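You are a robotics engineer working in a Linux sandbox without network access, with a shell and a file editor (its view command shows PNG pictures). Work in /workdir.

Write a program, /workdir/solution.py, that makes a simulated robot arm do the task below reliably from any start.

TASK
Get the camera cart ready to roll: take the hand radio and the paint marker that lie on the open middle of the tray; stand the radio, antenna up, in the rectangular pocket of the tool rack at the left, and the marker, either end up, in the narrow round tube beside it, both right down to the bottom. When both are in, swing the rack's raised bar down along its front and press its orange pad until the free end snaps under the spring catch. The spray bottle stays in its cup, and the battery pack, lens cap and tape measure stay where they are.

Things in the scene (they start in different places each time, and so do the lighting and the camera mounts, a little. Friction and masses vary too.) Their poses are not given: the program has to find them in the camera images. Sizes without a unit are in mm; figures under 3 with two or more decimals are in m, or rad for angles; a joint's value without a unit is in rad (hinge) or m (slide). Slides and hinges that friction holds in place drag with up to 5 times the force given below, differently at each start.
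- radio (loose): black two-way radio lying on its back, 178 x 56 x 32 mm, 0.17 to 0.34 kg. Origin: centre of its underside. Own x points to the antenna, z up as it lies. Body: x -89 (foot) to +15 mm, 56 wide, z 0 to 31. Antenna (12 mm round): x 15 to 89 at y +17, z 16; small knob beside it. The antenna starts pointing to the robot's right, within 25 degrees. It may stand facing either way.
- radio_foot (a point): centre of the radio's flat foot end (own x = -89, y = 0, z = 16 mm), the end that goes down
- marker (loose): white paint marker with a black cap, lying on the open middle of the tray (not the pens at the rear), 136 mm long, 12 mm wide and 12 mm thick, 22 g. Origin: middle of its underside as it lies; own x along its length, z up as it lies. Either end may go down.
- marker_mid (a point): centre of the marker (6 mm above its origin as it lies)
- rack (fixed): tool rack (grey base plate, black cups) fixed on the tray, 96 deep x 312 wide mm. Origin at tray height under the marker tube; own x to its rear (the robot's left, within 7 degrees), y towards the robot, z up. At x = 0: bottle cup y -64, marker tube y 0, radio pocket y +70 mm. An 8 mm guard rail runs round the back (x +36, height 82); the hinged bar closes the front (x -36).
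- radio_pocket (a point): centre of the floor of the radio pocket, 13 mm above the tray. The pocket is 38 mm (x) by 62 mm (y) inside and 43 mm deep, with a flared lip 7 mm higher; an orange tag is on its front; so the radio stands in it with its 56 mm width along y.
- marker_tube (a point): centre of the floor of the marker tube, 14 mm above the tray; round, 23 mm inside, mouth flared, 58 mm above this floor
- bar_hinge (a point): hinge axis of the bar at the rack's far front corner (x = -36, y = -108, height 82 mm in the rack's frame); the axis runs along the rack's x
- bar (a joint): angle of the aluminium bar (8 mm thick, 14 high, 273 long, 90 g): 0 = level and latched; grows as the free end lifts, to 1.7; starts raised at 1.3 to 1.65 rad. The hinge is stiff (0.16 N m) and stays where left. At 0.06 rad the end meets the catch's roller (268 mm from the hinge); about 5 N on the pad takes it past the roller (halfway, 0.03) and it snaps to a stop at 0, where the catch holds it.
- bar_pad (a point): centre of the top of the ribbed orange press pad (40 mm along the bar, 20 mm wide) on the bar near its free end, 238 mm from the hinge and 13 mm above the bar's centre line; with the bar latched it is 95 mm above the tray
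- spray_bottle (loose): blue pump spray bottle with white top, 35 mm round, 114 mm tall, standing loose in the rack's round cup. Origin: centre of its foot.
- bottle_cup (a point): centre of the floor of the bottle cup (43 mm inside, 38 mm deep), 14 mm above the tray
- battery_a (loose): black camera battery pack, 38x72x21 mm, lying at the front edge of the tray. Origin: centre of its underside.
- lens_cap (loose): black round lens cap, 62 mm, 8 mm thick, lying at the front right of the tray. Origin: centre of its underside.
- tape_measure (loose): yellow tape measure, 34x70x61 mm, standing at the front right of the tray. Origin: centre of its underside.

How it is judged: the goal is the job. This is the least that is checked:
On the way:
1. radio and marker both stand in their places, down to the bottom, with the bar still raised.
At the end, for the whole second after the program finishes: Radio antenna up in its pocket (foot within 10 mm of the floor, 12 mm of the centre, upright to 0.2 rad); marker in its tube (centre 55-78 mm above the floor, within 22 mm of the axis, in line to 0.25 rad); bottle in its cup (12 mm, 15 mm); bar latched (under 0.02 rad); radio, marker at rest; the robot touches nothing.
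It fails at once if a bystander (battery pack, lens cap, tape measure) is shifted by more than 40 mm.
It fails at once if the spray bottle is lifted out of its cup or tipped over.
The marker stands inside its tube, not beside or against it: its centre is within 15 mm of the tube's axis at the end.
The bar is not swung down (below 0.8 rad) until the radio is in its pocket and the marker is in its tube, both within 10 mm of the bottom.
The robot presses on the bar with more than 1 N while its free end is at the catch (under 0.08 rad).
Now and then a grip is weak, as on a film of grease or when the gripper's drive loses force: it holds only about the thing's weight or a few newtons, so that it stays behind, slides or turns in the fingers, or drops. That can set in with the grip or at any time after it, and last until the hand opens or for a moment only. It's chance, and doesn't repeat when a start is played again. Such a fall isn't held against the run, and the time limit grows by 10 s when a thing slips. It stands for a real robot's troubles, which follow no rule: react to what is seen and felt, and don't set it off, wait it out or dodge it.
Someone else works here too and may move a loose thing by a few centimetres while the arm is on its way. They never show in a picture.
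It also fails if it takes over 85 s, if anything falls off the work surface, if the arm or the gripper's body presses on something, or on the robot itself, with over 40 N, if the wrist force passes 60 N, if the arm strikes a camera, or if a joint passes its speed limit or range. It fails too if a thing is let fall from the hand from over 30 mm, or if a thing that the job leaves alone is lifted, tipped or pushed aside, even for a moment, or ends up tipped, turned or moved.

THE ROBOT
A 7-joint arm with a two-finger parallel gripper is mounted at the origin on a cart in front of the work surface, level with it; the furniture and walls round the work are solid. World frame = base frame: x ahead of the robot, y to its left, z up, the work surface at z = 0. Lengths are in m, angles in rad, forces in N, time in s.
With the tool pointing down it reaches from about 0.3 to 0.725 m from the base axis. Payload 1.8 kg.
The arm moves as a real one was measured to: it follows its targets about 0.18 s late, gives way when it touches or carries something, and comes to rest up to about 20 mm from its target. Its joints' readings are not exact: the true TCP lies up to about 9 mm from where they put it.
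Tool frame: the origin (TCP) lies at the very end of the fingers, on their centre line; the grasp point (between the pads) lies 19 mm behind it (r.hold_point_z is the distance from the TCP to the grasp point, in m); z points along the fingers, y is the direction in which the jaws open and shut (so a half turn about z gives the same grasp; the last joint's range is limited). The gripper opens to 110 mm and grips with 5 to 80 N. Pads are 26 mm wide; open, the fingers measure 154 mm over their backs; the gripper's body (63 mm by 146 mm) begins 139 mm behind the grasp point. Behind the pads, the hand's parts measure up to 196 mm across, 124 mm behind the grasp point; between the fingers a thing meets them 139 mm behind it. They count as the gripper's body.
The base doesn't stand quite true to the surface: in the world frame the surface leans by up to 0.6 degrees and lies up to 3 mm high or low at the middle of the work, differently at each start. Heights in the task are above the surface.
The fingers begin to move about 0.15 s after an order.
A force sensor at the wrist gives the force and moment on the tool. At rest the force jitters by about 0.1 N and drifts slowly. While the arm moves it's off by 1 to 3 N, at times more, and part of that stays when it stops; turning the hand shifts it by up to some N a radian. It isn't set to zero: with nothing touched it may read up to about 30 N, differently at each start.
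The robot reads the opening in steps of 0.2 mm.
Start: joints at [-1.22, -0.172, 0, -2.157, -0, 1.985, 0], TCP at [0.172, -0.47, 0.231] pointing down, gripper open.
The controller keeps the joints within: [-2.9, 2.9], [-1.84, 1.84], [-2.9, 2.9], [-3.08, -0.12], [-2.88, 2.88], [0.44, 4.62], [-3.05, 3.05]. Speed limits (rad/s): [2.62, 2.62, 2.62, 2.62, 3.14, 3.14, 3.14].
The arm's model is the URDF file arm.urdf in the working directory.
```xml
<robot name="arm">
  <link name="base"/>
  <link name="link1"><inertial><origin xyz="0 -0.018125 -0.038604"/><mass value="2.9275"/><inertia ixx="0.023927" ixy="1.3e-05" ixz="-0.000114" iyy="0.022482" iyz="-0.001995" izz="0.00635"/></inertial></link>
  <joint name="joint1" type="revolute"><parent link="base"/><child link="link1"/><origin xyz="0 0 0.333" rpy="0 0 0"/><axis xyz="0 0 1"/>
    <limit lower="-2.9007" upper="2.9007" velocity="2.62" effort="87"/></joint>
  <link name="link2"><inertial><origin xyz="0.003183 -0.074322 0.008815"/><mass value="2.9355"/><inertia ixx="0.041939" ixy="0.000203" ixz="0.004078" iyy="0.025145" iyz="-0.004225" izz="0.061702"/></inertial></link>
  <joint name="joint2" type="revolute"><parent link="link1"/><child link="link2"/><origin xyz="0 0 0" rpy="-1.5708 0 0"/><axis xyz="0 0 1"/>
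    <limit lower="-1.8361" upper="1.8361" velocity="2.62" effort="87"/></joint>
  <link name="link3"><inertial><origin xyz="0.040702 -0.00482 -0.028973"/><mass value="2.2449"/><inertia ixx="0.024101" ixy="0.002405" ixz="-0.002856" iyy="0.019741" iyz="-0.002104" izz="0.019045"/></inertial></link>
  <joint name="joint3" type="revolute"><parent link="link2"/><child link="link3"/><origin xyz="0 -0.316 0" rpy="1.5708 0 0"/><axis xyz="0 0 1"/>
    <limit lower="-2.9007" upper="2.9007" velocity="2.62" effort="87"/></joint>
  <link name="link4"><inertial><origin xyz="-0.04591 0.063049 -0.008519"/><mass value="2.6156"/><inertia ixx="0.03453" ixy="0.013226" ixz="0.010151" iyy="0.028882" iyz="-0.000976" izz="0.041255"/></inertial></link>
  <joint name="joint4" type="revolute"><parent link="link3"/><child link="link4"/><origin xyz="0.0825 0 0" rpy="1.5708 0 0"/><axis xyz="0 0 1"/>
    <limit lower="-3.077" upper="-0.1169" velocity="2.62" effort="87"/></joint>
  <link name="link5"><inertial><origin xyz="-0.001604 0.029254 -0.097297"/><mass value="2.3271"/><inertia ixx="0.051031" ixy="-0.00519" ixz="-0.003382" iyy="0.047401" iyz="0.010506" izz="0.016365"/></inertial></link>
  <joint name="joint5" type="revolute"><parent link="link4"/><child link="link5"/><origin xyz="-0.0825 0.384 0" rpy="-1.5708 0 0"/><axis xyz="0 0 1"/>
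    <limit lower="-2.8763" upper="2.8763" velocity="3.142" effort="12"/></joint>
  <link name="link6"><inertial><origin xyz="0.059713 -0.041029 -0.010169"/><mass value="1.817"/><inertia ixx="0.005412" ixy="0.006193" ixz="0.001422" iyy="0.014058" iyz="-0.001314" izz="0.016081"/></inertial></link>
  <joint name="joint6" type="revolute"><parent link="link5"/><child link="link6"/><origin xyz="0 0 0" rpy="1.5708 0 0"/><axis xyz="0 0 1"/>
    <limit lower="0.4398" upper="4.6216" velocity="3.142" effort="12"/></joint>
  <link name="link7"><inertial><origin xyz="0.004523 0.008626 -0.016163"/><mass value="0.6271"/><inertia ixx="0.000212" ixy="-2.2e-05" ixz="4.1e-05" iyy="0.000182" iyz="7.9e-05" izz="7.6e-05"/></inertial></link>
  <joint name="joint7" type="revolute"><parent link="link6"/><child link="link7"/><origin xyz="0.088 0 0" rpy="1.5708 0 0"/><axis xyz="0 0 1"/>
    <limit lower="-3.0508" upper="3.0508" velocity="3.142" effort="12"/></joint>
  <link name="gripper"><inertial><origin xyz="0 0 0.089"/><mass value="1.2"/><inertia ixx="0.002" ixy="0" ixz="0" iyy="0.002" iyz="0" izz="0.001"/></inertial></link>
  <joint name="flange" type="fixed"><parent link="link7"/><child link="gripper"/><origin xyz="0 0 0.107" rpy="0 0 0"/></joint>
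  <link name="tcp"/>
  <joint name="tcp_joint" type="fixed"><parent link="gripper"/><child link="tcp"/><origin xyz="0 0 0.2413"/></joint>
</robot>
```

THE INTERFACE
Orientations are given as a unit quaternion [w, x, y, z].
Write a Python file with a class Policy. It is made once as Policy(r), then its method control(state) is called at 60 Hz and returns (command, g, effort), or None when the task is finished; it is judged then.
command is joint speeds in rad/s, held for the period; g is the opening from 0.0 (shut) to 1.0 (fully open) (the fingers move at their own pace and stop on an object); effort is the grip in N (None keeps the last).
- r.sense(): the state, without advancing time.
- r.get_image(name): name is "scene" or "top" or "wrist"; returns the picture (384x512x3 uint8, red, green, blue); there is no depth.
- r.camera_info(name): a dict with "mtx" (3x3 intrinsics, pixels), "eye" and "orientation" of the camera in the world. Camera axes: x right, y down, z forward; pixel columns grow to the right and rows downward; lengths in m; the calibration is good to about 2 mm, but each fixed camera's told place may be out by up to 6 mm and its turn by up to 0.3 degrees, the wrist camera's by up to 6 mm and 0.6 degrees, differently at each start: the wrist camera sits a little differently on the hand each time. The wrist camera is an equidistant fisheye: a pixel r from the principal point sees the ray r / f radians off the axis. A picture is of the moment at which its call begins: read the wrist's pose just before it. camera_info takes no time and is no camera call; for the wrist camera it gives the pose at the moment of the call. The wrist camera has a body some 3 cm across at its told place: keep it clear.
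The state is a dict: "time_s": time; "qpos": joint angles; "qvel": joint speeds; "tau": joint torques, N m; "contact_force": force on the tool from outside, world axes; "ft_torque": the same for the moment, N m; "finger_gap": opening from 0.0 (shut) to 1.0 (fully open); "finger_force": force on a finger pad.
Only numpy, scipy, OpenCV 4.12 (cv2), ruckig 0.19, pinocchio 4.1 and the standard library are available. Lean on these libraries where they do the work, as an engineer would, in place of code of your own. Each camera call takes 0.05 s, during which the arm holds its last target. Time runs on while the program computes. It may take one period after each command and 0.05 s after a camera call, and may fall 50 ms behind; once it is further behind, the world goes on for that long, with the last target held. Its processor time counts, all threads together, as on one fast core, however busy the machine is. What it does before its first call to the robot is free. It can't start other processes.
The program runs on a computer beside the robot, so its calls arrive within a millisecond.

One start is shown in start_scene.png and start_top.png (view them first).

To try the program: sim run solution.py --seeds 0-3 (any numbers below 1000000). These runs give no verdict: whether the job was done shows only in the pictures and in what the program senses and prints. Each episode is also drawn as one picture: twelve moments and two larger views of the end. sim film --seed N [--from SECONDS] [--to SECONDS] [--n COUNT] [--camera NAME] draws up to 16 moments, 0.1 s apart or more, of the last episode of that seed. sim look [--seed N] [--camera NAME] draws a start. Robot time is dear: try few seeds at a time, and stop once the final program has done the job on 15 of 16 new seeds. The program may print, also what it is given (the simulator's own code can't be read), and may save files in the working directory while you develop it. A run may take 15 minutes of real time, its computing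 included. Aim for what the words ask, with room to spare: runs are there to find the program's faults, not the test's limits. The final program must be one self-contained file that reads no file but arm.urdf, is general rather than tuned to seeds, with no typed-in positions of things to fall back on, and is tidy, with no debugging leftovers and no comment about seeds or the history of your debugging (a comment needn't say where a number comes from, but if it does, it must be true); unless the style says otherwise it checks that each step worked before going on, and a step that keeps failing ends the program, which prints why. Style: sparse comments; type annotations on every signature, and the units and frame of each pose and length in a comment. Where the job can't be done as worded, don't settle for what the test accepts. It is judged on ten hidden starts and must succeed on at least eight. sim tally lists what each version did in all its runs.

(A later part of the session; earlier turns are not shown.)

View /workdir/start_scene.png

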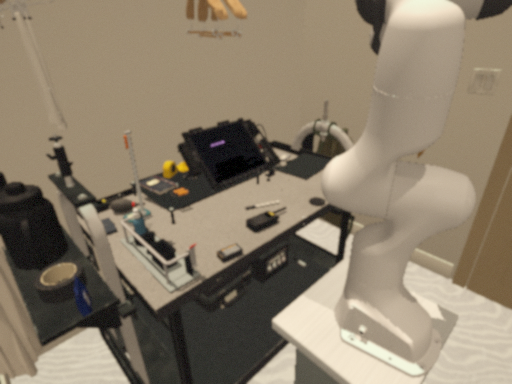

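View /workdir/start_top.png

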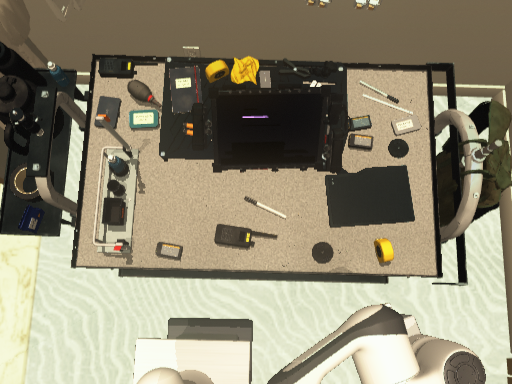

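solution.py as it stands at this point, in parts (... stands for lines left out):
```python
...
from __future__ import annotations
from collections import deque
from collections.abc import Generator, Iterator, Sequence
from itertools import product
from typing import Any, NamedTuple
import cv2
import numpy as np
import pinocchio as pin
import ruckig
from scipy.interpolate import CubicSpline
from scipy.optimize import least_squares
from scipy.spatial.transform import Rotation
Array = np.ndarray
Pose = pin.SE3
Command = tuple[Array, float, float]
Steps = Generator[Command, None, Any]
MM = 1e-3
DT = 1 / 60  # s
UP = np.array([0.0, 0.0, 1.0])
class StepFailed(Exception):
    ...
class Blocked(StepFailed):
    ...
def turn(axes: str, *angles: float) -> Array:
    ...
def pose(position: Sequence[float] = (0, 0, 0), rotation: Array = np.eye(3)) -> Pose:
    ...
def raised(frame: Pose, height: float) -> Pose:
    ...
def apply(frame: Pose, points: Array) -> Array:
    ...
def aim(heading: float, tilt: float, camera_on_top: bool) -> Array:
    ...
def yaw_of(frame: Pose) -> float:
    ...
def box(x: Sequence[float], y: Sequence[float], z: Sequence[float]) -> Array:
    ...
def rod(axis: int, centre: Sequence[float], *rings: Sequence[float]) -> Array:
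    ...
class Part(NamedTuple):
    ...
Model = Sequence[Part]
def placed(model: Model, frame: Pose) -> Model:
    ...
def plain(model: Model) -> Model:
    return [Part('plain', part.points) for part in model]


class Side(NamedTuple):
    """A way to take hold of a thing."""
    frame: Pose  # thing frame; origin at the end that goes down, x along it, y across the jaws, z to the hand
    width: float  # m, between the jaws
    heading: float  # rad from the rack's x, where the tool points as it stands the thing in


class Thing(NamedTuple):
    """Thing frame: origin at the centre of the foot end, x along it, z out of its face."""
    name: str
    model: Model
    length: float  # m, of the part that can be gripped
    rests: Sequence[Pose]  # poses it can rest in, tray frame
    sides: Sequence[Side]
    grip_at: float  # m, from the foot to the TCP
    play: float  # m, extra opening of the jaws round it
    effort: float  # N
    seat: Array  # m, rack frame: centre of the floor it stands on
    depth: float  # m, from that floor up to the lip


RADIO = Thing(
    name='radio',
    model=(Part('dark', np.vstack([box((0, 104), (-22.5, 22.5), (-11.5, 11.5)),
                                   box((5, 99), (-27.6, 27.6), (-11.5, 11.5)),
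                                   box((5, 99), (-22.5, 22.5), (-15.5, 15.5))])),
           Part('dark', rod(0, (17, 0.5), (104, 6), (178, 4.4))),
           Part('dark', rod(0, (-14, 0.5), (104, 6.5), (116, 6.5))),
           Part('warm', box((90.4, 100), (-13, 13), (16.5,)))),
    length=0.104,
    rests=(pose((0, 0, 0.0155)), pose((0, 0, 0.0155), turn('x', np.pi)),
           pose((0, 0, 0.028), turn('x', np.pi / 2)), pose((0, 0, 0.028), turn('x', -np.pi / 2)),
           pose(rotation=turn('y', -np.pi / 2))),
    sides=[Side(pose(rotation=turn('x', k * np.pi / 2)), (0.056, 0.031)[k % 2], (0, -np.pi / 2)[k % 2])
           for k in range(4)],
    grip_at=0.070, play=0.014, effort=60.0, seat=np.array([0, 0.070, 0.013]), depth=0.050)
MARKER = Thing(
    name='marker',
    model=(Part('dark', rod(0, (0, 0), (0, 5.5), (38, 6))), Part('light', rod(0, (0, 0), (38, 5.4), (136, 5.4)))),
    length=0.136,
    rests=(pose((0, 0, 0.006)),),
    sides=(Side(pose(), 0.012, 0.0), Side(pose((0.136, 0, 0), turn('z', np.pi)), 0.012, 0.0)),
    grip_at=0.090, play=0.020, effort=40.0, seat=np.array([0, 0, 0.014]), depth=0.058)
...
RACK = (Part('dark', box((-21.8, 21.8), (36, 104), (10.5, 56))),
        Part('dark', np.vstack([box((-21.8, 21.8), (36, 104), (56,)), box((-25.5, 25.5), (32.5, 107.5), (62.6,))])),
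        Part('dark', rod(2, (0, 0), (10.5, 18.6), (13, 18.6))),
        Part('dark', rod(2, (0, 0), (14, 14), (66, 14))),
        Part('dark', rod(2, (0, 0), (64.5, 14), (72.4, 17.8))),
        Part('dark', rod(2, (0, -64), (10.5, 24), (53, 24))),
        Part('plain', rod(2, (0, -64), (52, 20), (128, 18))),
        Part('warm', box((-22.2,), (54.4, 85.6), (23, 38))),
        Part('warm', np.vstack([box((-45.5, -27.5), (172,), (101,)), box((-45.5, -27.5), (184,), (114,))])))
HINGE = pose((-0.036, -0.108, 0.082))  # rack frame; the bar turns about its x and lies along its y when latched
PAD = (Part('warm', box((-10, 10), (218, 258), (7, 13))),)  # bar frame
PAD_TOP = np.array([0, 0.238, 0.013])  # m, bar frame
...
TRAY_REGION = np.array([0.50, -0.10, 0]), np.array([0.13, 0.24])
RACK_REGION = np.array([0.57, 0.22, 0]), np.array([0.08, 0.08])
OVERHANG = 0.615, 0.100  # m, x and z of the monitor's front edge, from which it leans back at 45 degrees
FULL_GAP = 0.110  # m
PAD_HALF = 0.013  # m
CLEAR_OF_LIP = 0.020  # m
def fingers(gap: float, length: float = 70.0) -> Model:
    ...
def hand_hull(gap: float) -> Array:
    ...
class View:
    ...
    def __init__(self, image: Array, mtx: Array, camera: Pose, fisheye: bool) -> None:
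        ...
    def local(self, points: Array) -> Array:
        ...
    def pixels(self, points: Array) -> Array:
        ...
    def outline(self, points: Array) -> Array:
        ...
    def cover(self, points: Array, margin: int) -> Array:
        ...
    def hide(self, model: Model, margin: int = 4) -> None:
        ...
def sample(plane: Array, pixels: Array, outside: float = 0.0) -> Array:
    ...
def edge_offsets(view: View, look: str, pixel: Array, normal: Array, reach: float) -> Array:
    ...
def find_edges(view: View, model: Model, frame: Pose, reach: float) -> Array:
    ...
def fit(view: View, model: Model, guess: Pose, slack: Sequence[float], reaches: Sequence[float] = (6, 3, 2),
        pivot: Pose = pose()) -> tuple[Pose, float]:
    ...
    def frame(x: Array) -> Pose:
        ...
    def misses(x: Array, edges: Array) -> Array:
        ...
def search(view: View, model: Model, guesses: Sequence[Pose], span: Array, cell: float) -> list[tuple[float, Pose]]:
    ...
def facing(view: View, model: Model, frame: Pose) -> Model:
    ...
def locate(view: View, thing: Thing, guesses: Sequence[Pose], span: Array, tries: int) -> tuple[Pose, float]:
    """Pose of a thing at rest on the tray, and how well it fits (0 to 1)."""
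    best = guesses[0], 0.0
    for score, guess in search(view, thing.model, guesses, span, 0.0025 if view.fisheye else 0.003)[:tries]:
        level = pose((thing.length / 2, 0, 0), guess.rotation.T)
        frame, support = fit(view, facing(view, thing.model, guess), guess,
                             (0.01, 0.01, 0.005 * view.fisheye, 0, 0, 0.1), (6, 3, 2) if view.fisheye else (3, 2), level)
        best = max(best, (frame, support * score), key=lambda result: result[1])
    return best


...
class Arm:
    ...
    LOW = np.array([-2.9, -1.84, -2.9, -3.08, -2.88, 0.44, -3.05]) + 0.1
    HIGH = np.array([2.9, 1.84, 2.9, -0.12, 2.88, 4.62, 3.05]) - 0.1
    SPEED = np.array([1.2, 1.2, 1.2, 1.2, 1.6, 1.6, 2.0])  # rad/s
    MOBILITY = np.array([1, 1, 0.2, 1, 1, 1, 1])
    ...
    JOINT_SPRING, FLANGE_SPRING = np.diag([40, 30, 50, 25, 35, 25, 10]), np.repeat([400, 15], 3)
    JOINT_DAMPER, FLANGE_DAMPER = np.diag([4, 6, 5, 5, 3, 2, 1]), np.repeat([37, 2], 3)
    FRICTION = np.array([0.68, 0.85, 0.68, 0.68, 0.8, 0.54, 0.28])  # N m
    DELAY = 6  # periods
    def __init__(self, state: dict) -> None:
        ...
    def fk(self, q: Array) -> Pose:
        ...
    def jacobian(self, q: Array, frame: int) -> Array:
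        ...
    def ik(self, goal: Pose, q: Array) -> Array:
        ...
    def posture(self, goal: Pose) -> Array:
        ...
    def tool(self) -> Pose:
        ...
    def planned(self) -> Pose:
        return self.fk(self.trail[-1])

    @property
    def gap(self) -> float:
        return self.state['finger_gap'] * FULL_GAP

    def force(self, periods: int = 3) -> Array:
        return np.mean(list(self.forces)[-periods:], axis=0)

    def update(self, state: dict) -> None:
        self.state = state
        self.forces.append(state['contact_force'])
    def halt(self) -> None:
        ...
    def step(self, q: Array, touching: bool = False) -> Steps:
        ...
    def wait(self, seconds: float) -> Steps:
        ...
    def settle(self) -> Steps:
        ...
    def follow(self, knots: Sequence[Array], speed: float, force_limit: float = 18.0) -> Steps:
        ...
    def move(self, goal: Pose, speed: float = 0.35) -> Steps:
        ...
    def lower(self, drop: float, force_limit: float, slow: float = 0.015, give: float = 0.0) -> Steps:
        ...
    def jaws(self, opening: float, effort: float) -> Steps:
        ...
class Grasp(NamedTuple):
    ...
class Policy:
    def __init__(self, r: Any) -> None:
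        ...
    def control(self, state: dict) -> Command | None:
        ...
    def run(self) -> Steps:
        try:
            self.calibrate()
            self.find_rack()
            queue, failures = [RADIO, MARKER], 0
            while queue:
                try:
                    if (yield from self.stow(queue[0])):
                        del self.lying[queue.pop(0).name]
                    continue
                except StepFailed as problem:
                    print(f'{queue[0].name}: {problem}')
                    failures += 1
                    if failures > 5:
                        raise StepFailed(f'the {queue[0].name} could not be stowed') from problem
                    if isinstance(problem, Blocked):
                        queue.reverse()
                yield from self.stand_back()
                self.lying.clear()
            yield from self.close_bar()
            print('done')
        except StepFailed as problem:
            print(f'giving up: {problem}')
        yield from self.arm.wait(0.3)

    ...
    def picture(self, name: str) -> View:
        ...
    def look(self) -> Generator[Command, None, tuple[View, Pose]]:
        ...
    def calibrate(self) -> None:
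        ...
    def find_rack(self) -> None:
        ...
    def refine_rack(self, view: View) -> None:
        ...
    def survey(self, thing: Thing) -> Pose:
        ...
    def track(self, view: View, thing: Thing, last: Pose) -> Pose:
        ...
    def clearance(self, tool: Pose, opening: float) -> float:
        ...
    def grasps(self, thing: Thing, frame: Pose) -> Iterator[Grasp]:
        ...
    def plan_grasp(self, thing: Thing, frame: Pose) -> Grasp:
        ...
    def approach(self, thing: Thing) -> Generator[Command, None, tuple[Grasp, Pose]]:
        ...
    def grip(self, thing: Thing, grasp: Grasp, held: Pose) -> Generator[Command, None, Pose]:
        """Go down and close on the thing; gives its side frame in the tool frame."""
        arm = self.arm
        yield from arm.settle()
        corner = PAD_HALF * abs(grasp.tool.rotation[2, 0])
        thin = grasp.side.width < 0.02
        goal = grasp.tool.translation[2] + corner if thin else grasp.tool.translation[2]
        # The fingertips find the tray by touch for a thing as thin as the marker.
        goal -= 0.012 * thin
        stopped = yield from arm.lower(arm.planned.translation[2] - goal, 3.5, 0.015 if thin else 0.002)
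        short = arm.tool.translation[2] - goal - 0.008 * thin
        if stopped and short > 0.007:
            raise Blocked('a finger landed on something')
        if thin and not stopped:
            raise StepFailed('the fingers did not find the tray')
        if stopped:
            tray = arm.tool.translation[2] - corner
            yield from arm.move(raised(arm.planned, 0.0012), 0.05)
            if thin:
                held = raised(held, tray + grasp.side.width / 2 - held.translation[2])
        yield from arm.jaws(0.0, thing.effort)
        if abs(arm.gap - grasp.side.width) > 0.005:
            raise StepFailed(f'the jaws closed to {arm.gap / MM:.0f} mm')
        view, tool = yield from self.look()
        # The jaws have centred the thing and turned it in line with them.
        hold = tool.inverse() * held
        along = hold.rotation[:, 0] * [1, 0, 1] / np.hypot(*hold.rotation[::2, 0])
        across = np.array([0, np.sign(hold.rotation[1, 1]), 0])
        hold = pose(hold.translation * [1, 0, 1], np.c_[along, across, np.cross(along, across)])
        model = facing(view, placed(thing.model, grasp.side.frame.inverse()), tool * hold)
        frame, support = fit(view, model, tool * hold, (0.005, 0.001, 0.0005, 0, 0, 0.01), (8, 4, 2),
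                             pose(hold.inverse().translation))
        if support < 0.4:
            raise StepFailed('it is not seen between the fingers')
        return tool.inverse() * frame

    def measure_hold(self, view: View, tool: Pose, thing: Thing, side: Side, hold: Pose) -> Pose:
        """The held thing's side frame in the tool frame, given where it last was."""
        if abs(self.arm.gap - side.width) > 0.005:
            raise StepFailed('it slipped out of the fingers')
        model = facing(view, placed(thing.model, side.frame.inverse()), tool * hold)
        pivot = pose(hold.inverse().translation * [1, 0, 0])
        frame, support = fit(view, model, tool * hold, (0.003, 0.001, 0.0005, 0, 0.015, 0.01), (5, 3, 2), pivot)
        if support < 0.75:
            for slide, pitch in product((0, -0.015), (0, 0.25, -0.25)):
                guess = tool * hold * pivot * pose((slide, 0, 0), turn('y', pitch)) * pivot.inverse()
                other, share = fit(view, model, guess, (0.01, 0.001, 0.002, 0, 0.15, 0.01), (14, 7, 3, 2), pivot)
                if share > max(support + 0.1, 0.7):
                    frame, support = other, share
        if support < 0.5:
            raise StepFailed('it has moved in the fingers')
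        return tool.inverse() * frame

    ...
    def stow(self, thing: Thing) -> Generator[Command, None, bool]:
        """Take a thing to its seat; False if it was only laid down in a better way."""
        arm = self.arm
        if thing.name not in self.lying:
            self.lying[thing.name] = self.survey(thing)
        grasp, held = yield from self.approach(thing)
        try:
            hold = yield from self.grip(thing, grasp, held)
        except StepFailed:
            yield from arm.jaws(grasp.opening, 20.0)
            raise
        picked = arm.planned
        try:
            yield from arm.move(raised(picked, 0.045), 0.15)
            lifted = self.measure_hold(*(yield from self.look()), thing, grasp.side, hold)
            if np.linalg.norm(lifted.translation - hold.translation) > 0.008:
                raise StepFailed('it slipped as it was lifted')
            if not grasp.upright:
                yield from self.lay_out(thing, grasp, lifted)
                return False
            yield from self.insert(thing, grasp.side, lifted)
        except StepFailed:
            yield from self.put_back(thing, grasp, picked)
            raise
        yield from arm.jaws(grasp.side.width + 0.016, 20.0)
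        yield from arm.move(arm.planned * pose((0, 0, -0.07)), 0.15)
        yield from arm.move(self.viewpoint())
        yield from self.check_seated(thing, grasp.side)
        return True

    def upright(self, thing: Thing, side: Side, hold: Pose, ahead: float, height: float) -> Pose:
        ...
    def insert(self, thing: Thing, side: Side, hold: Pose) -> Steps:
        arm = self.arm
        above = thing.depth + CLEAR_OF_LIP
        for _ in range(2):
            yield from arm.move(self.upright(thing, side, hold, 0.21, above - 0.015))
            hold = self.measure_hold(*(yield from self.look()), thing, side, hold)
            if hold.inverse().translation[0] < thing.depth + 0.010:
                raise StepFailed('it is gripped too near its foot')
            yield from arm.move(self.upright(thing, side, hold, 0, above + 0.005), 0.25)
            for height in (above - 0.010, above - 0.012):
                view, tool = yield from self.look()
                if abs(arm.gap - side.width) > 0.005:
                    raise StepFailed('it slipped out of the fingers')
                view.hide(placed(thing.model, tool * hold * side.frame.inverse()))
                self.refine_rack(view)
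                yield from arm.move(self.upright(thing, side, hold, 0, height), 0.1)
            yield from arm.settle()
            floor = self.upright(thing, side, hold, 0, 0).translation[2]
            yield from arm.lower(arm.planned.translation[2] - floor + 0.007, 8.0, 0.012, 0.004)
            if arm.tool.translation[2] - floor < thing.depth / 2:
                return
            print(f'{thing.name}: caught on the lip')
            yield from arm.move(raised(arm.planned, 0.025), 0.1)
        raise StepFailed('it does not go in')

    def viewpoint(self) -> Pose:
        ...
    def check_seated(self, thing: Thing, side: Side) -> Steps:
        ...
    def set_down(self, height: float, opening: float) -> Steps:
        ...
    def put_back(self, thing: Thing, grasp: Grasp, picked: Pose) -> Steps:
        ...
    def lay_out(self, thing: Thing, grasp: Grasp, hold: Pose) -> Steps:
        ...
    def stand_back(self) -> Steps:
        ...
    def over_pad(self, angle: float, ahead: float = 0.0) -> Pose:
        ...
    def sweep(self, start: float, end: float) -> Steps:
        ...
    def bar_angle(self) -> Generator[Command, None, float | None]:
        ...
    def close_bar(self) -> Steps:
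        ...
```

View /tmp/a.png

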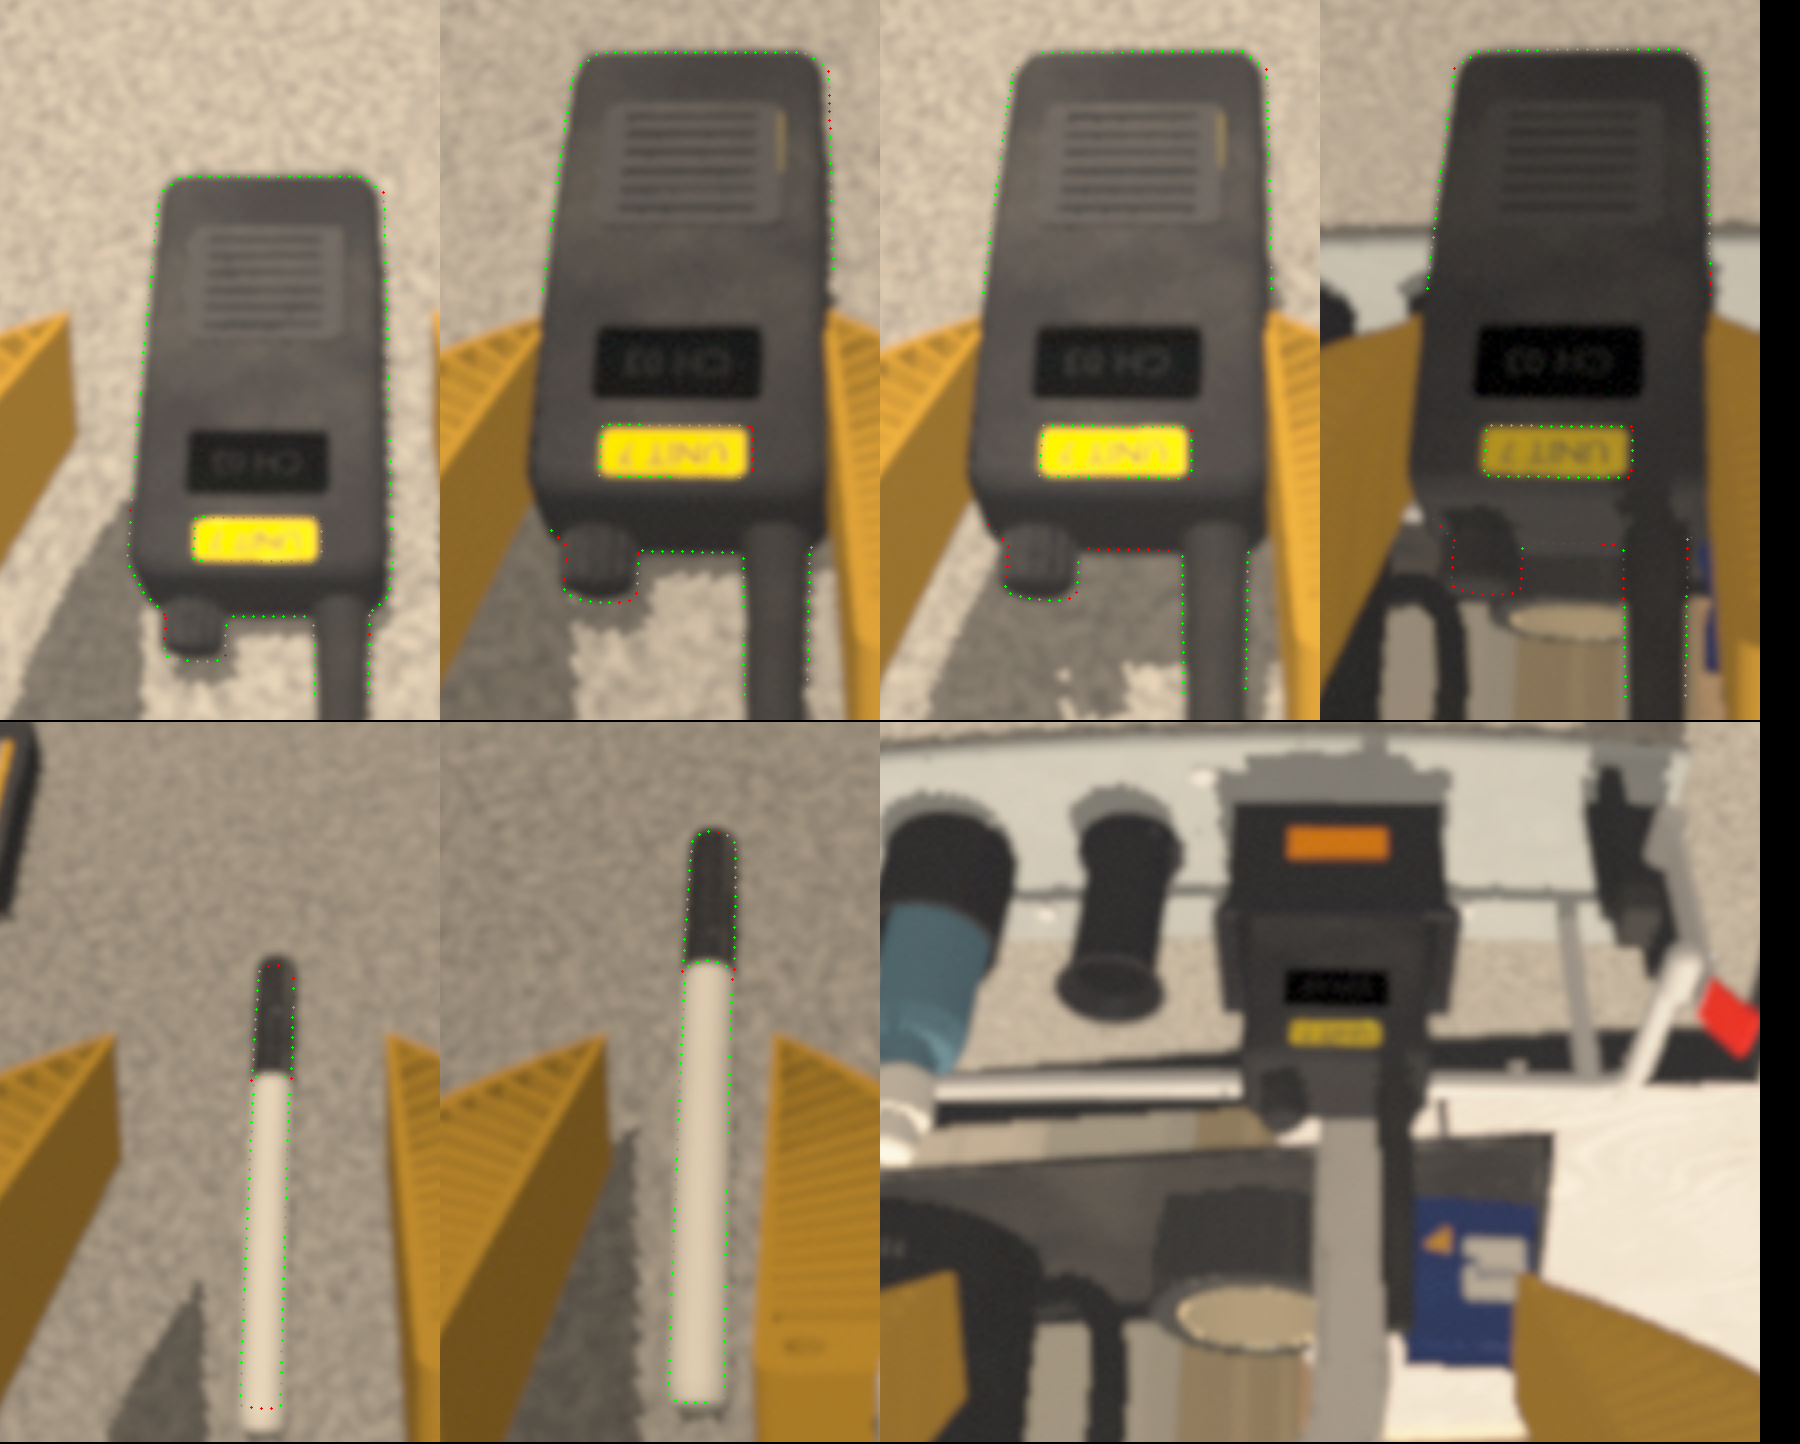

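```bash
cd /workdir; cat > dev/ed.py <<'E'
def rep(*pairs,fn='/workdir/solution.py'):
    s=open(fn).read()
    for a,b in zip(pairs[::2],pairs[1::2]):
        assert s.count(a)==1,(s.count(a),a); s=s.replace(a,b)
    open(fn,'w').write(s)
E
python3 - <<'E'
import sys; sys.path.insert(0,'dev')
from ed import rep
rep("(-27.6, 27.6)","(-27.1, 27.1)",
"rod(0, (0, 0), (0, 5.5), (38, 6))), Part('light', rod(0, (0, 0), (38, 5.4), (136, 5.4)))","rod(0, (0, 0), (0, 4.6), (38, 5.5))), Part('light', rod(0, (0, 0), (38, 5.0), (136, 5.0)))",
"(0.01, 0.01, 0.005 * view.fisheye, 0, 0, 0.1), (6, 3, 2) if view.fisheye else (3, 2), level)","(0.01, 0.01, rise, 0, 0, 0.1), (6, 3, 2) if view.fisheye else (3, 2), level)",
"    best = guesses[0], 0.0\n","    best = guesses[0], 0.0\n    rise = 0.003 if view.fisheye and not thing.thin else 0  # only a wide outline tells its range\n",
"up to the lip\n","up to the lip\n    thin: bool\n",
"depth=0.050)","depth=0.050, thin=False)","depth=0.058)","depth=0.058, thin=True)",
"        thin = grasp.side.width < 0.02\n","        thin = thing.thin\n",
"        goal -= 0.012 * thin\n","        goal -= 0.018 * thin\n",
"0.015 if thin else 0.002)","0.020 if thin else 0.002)",
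"goal - 0.008 * thin\n","goal - 0.018 * thin\n",
"        if abs(arm.gap - grasp.side.width) > 0.005:","        if not arm.holds(grasp.side.width):",
"        if abs(self.arm.gap - side.width) > 0.005:","        if not self.arm.holds(side.width):",
"                if abs(arm.gap - side.width) > 0.005:","                if not arm.holds(side.width):",
"    def force(self, periods","    def holds(self, width: float) -> bool:\n        return width - 0.007 < self.gap < width + 0.003\n\n    def force(self, periods",
"""        return tool.inverse() * frame

    # ---- placing""","""        points = find_edges(view, model, frame, 2)[:, :3]
        moved = np.linalg.norm(view.pixels(apply(frame, points)) - view.pixels(apply(tool * hold, points)), axis=1)
        return tool.inverse() * frame if moved.max() > 2.0 else hold

    # ---- placing""",
"""                try:
                    if (yield from self.stow""","""                try:
                    self.lying = self.lying or {thing.name: self.survey(thing) for thing in queue}
                    if (yield from self.stow""",
"""        if thing.name not in self.lying:
            self.lying[thing.name] = self.survey(thing)
""","")
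E
sim run dev/dbg.py --seeds 0
```

```text
seed 0: ran (46.84 s, 0.11 s of it while the program computed)
  peaks (forces smoothed over 0.04 s; joint_speed as a share of its limit): {'wrist_N': 18.19, 'joint_speed': 0.64}
  printed:
    [  2.2] track radio [ 5.7 -1.2 -2. ] [0.  0.  0.6] [0.99, 0.99]
    [  3.2] track radio [-0.7 -0.5  1.2] [0.  0.  0.1] [0.96, 0.95]
    [  3.5] grasp [ 550.6 -203.1   12.7] z [ 27.3  65.2 -70.7] open 70 room 16
    [  5.5] grip [71.1  0.7 -2.5] gap 51.7 0.9 dz -0.0
    [  6.6] hold [0. 0. 0.] [ 0. -0.  0.] [0.91]
    [  9.1] hold [0. 0. 0.] [ 0. -0.  0.] [0.72, 0.71, 0.72, 0.72, 0.52, 0.63, 0.52]
    [ 10.7] rack [-3.5 -0.6  3.9] [-0.7 -0.   0.6] 0.97
    [ 11.6] rack [ 0.3  0.1 -0. ] [-0.  -0.1 -0. ] 0.96
    [ 14.2] foot [ 1.8 -1.3  0.3]
    [ 19.7] track marker [ 7.6 -1.3  0. ] [ 0.  -0.  -0.6] [0.9, 0.9]
    [ 20.7] track marker [-3.1 -0.6  0. ] [0.  0.  0.1] [0.83, 0.82]
    [ 21.1] grasp [ 437.9 -122.1    4. ] z [ 24.4  66.4 -70.7] open 32 room 143
    [ 23.8] grip [88.   0.9  4.4] gap 8.0 0.75 dz 7.0
    [ 24.9] hold [0. 0. 0.] [ 0. -0.  0.] [0.84]
    [ 27.4] hold [0. 0. 0.] [ 0. -0.  0.] [0.66, 0.66, 0.69, 0.7, 0.68, 0.66, 0.71]
    [ 29.1] rack [-1.9  0.  -0.7] [-0.1  0.  -0.1] 0.92
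    [ 30.0] rack [0.2 0.2 0.1] [ 0. -0.  0.] 0.89
    [ 32.7] foot [ 2.3 -0.9  1.8]
    [ 45.2] giving up: the hand ran into something
    [ 45.5] data/r_6.854.pkl
seed 0 drawn, picture: /workdir/pics/film_30_0.png
1 run
```

```bash
cd /workdir; python3 dev/show.py 6.854 'range(12,22)'
```

View /tmp/a.png

View /tmp/b.png

```bash
cd /workdir; sim film --seed 0 --from 36 --to 46 --n 16
```

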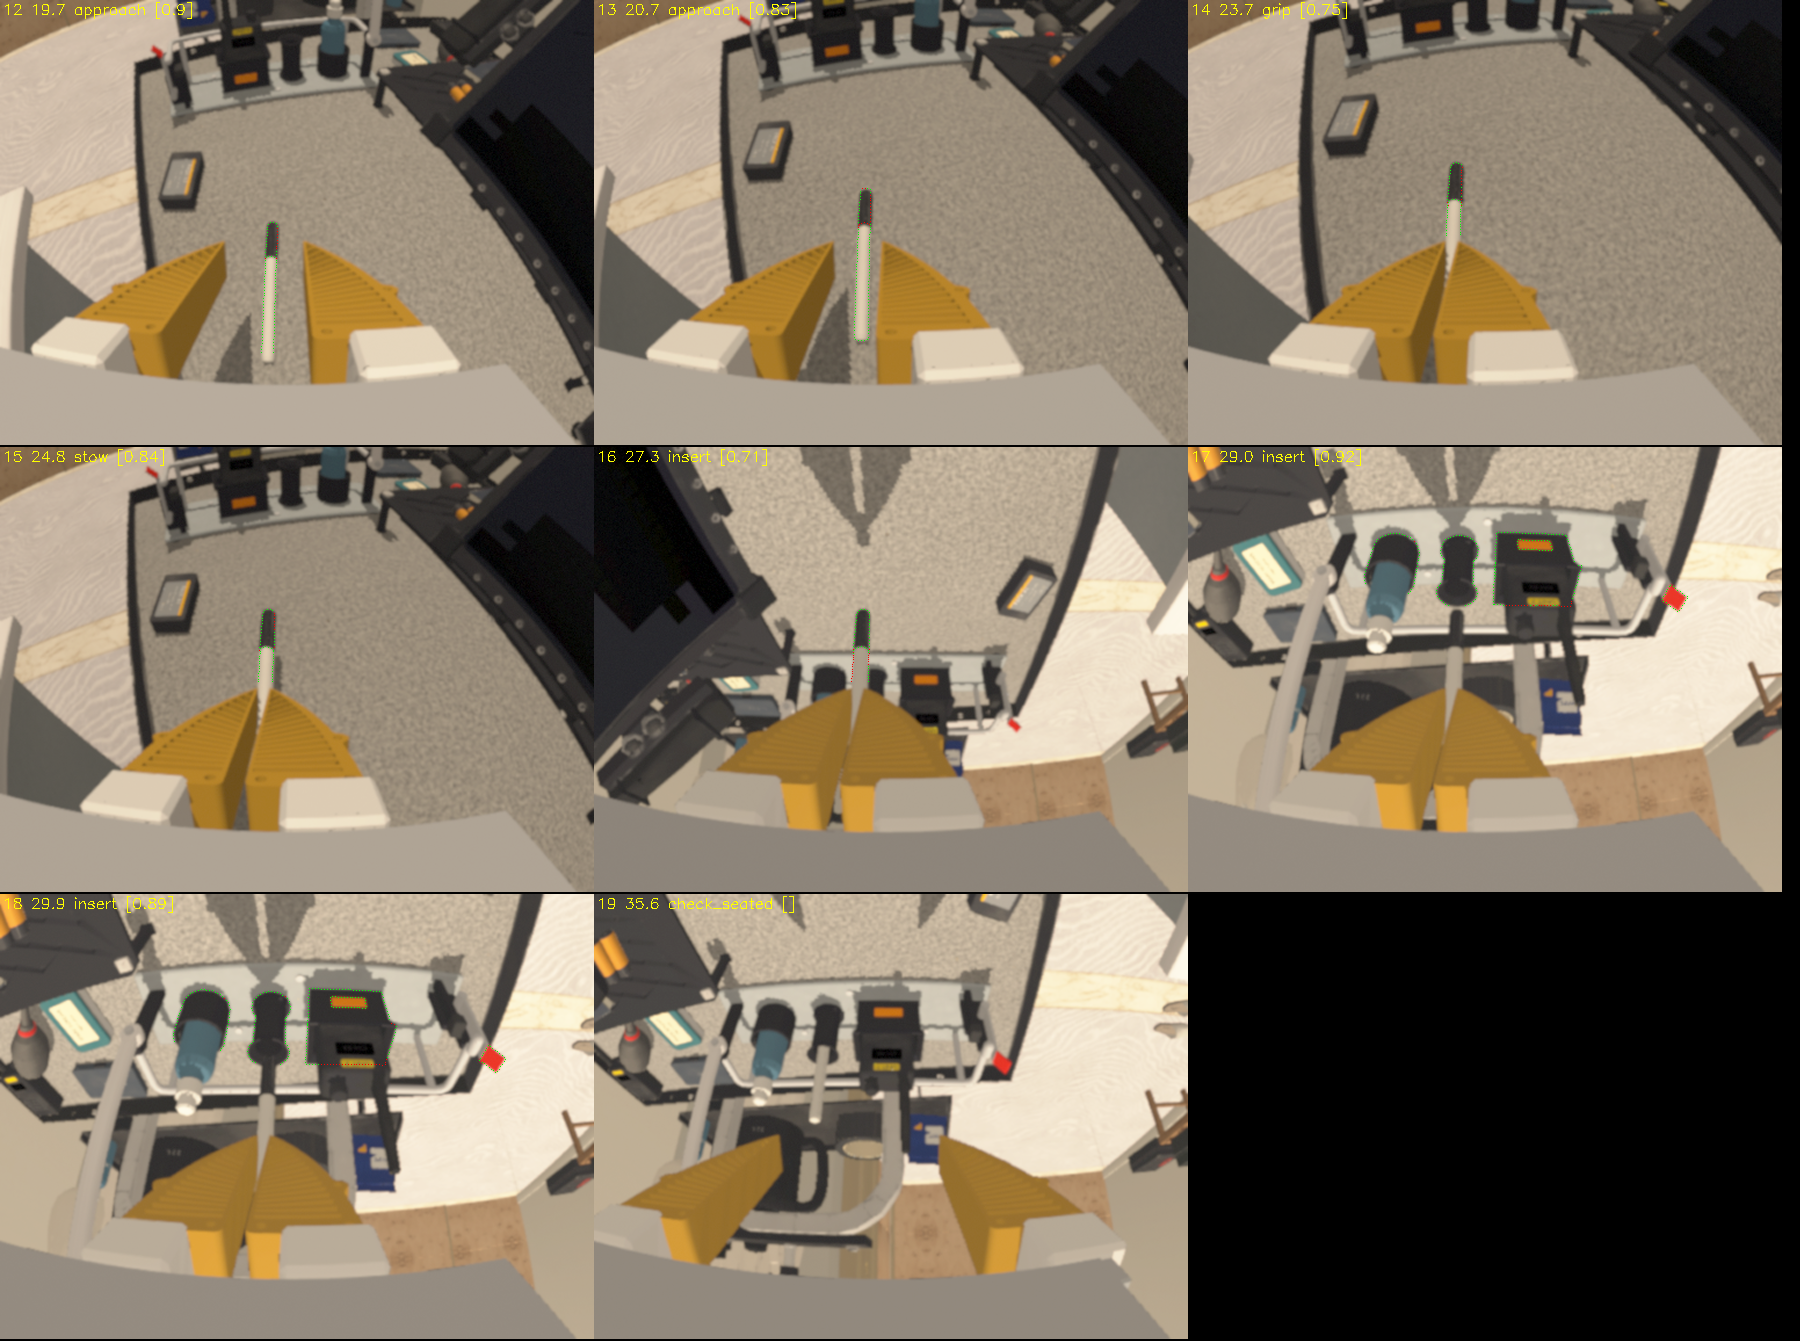

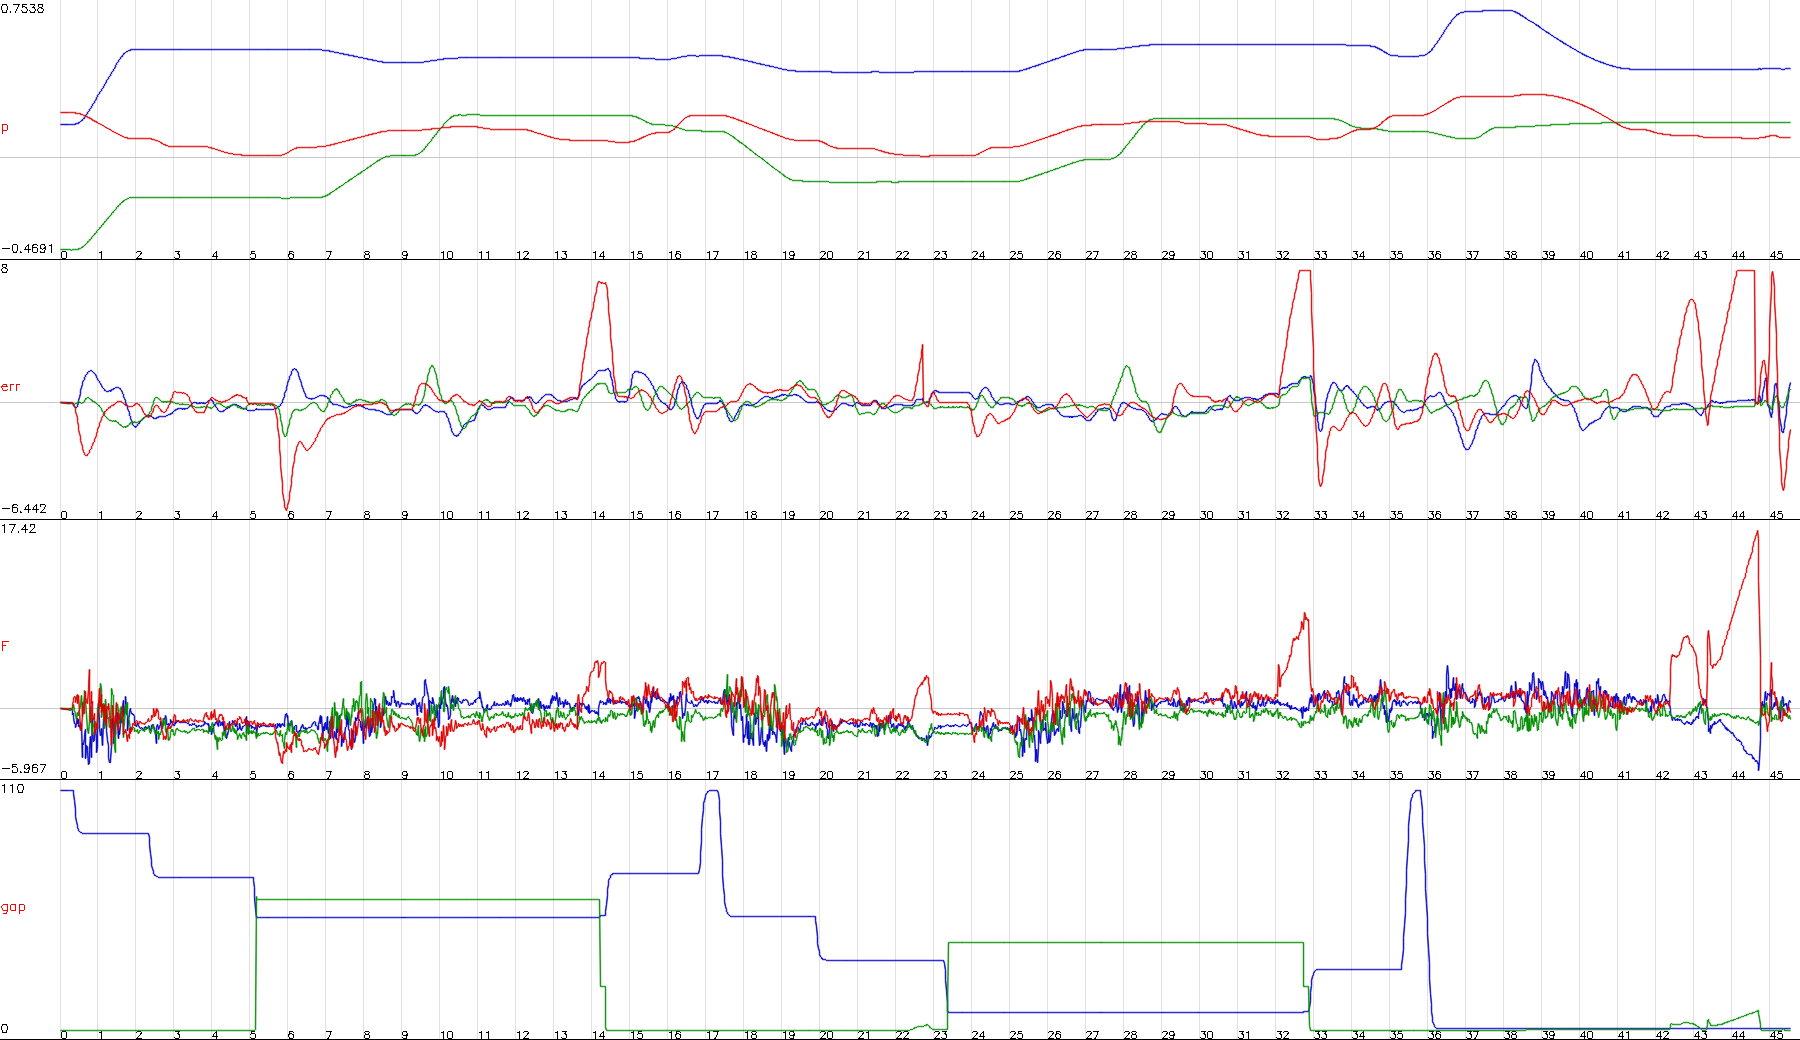

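```text
picture: /workdir/pics/part_0_0.png
```

View /workdir/pics/part_0_0.png

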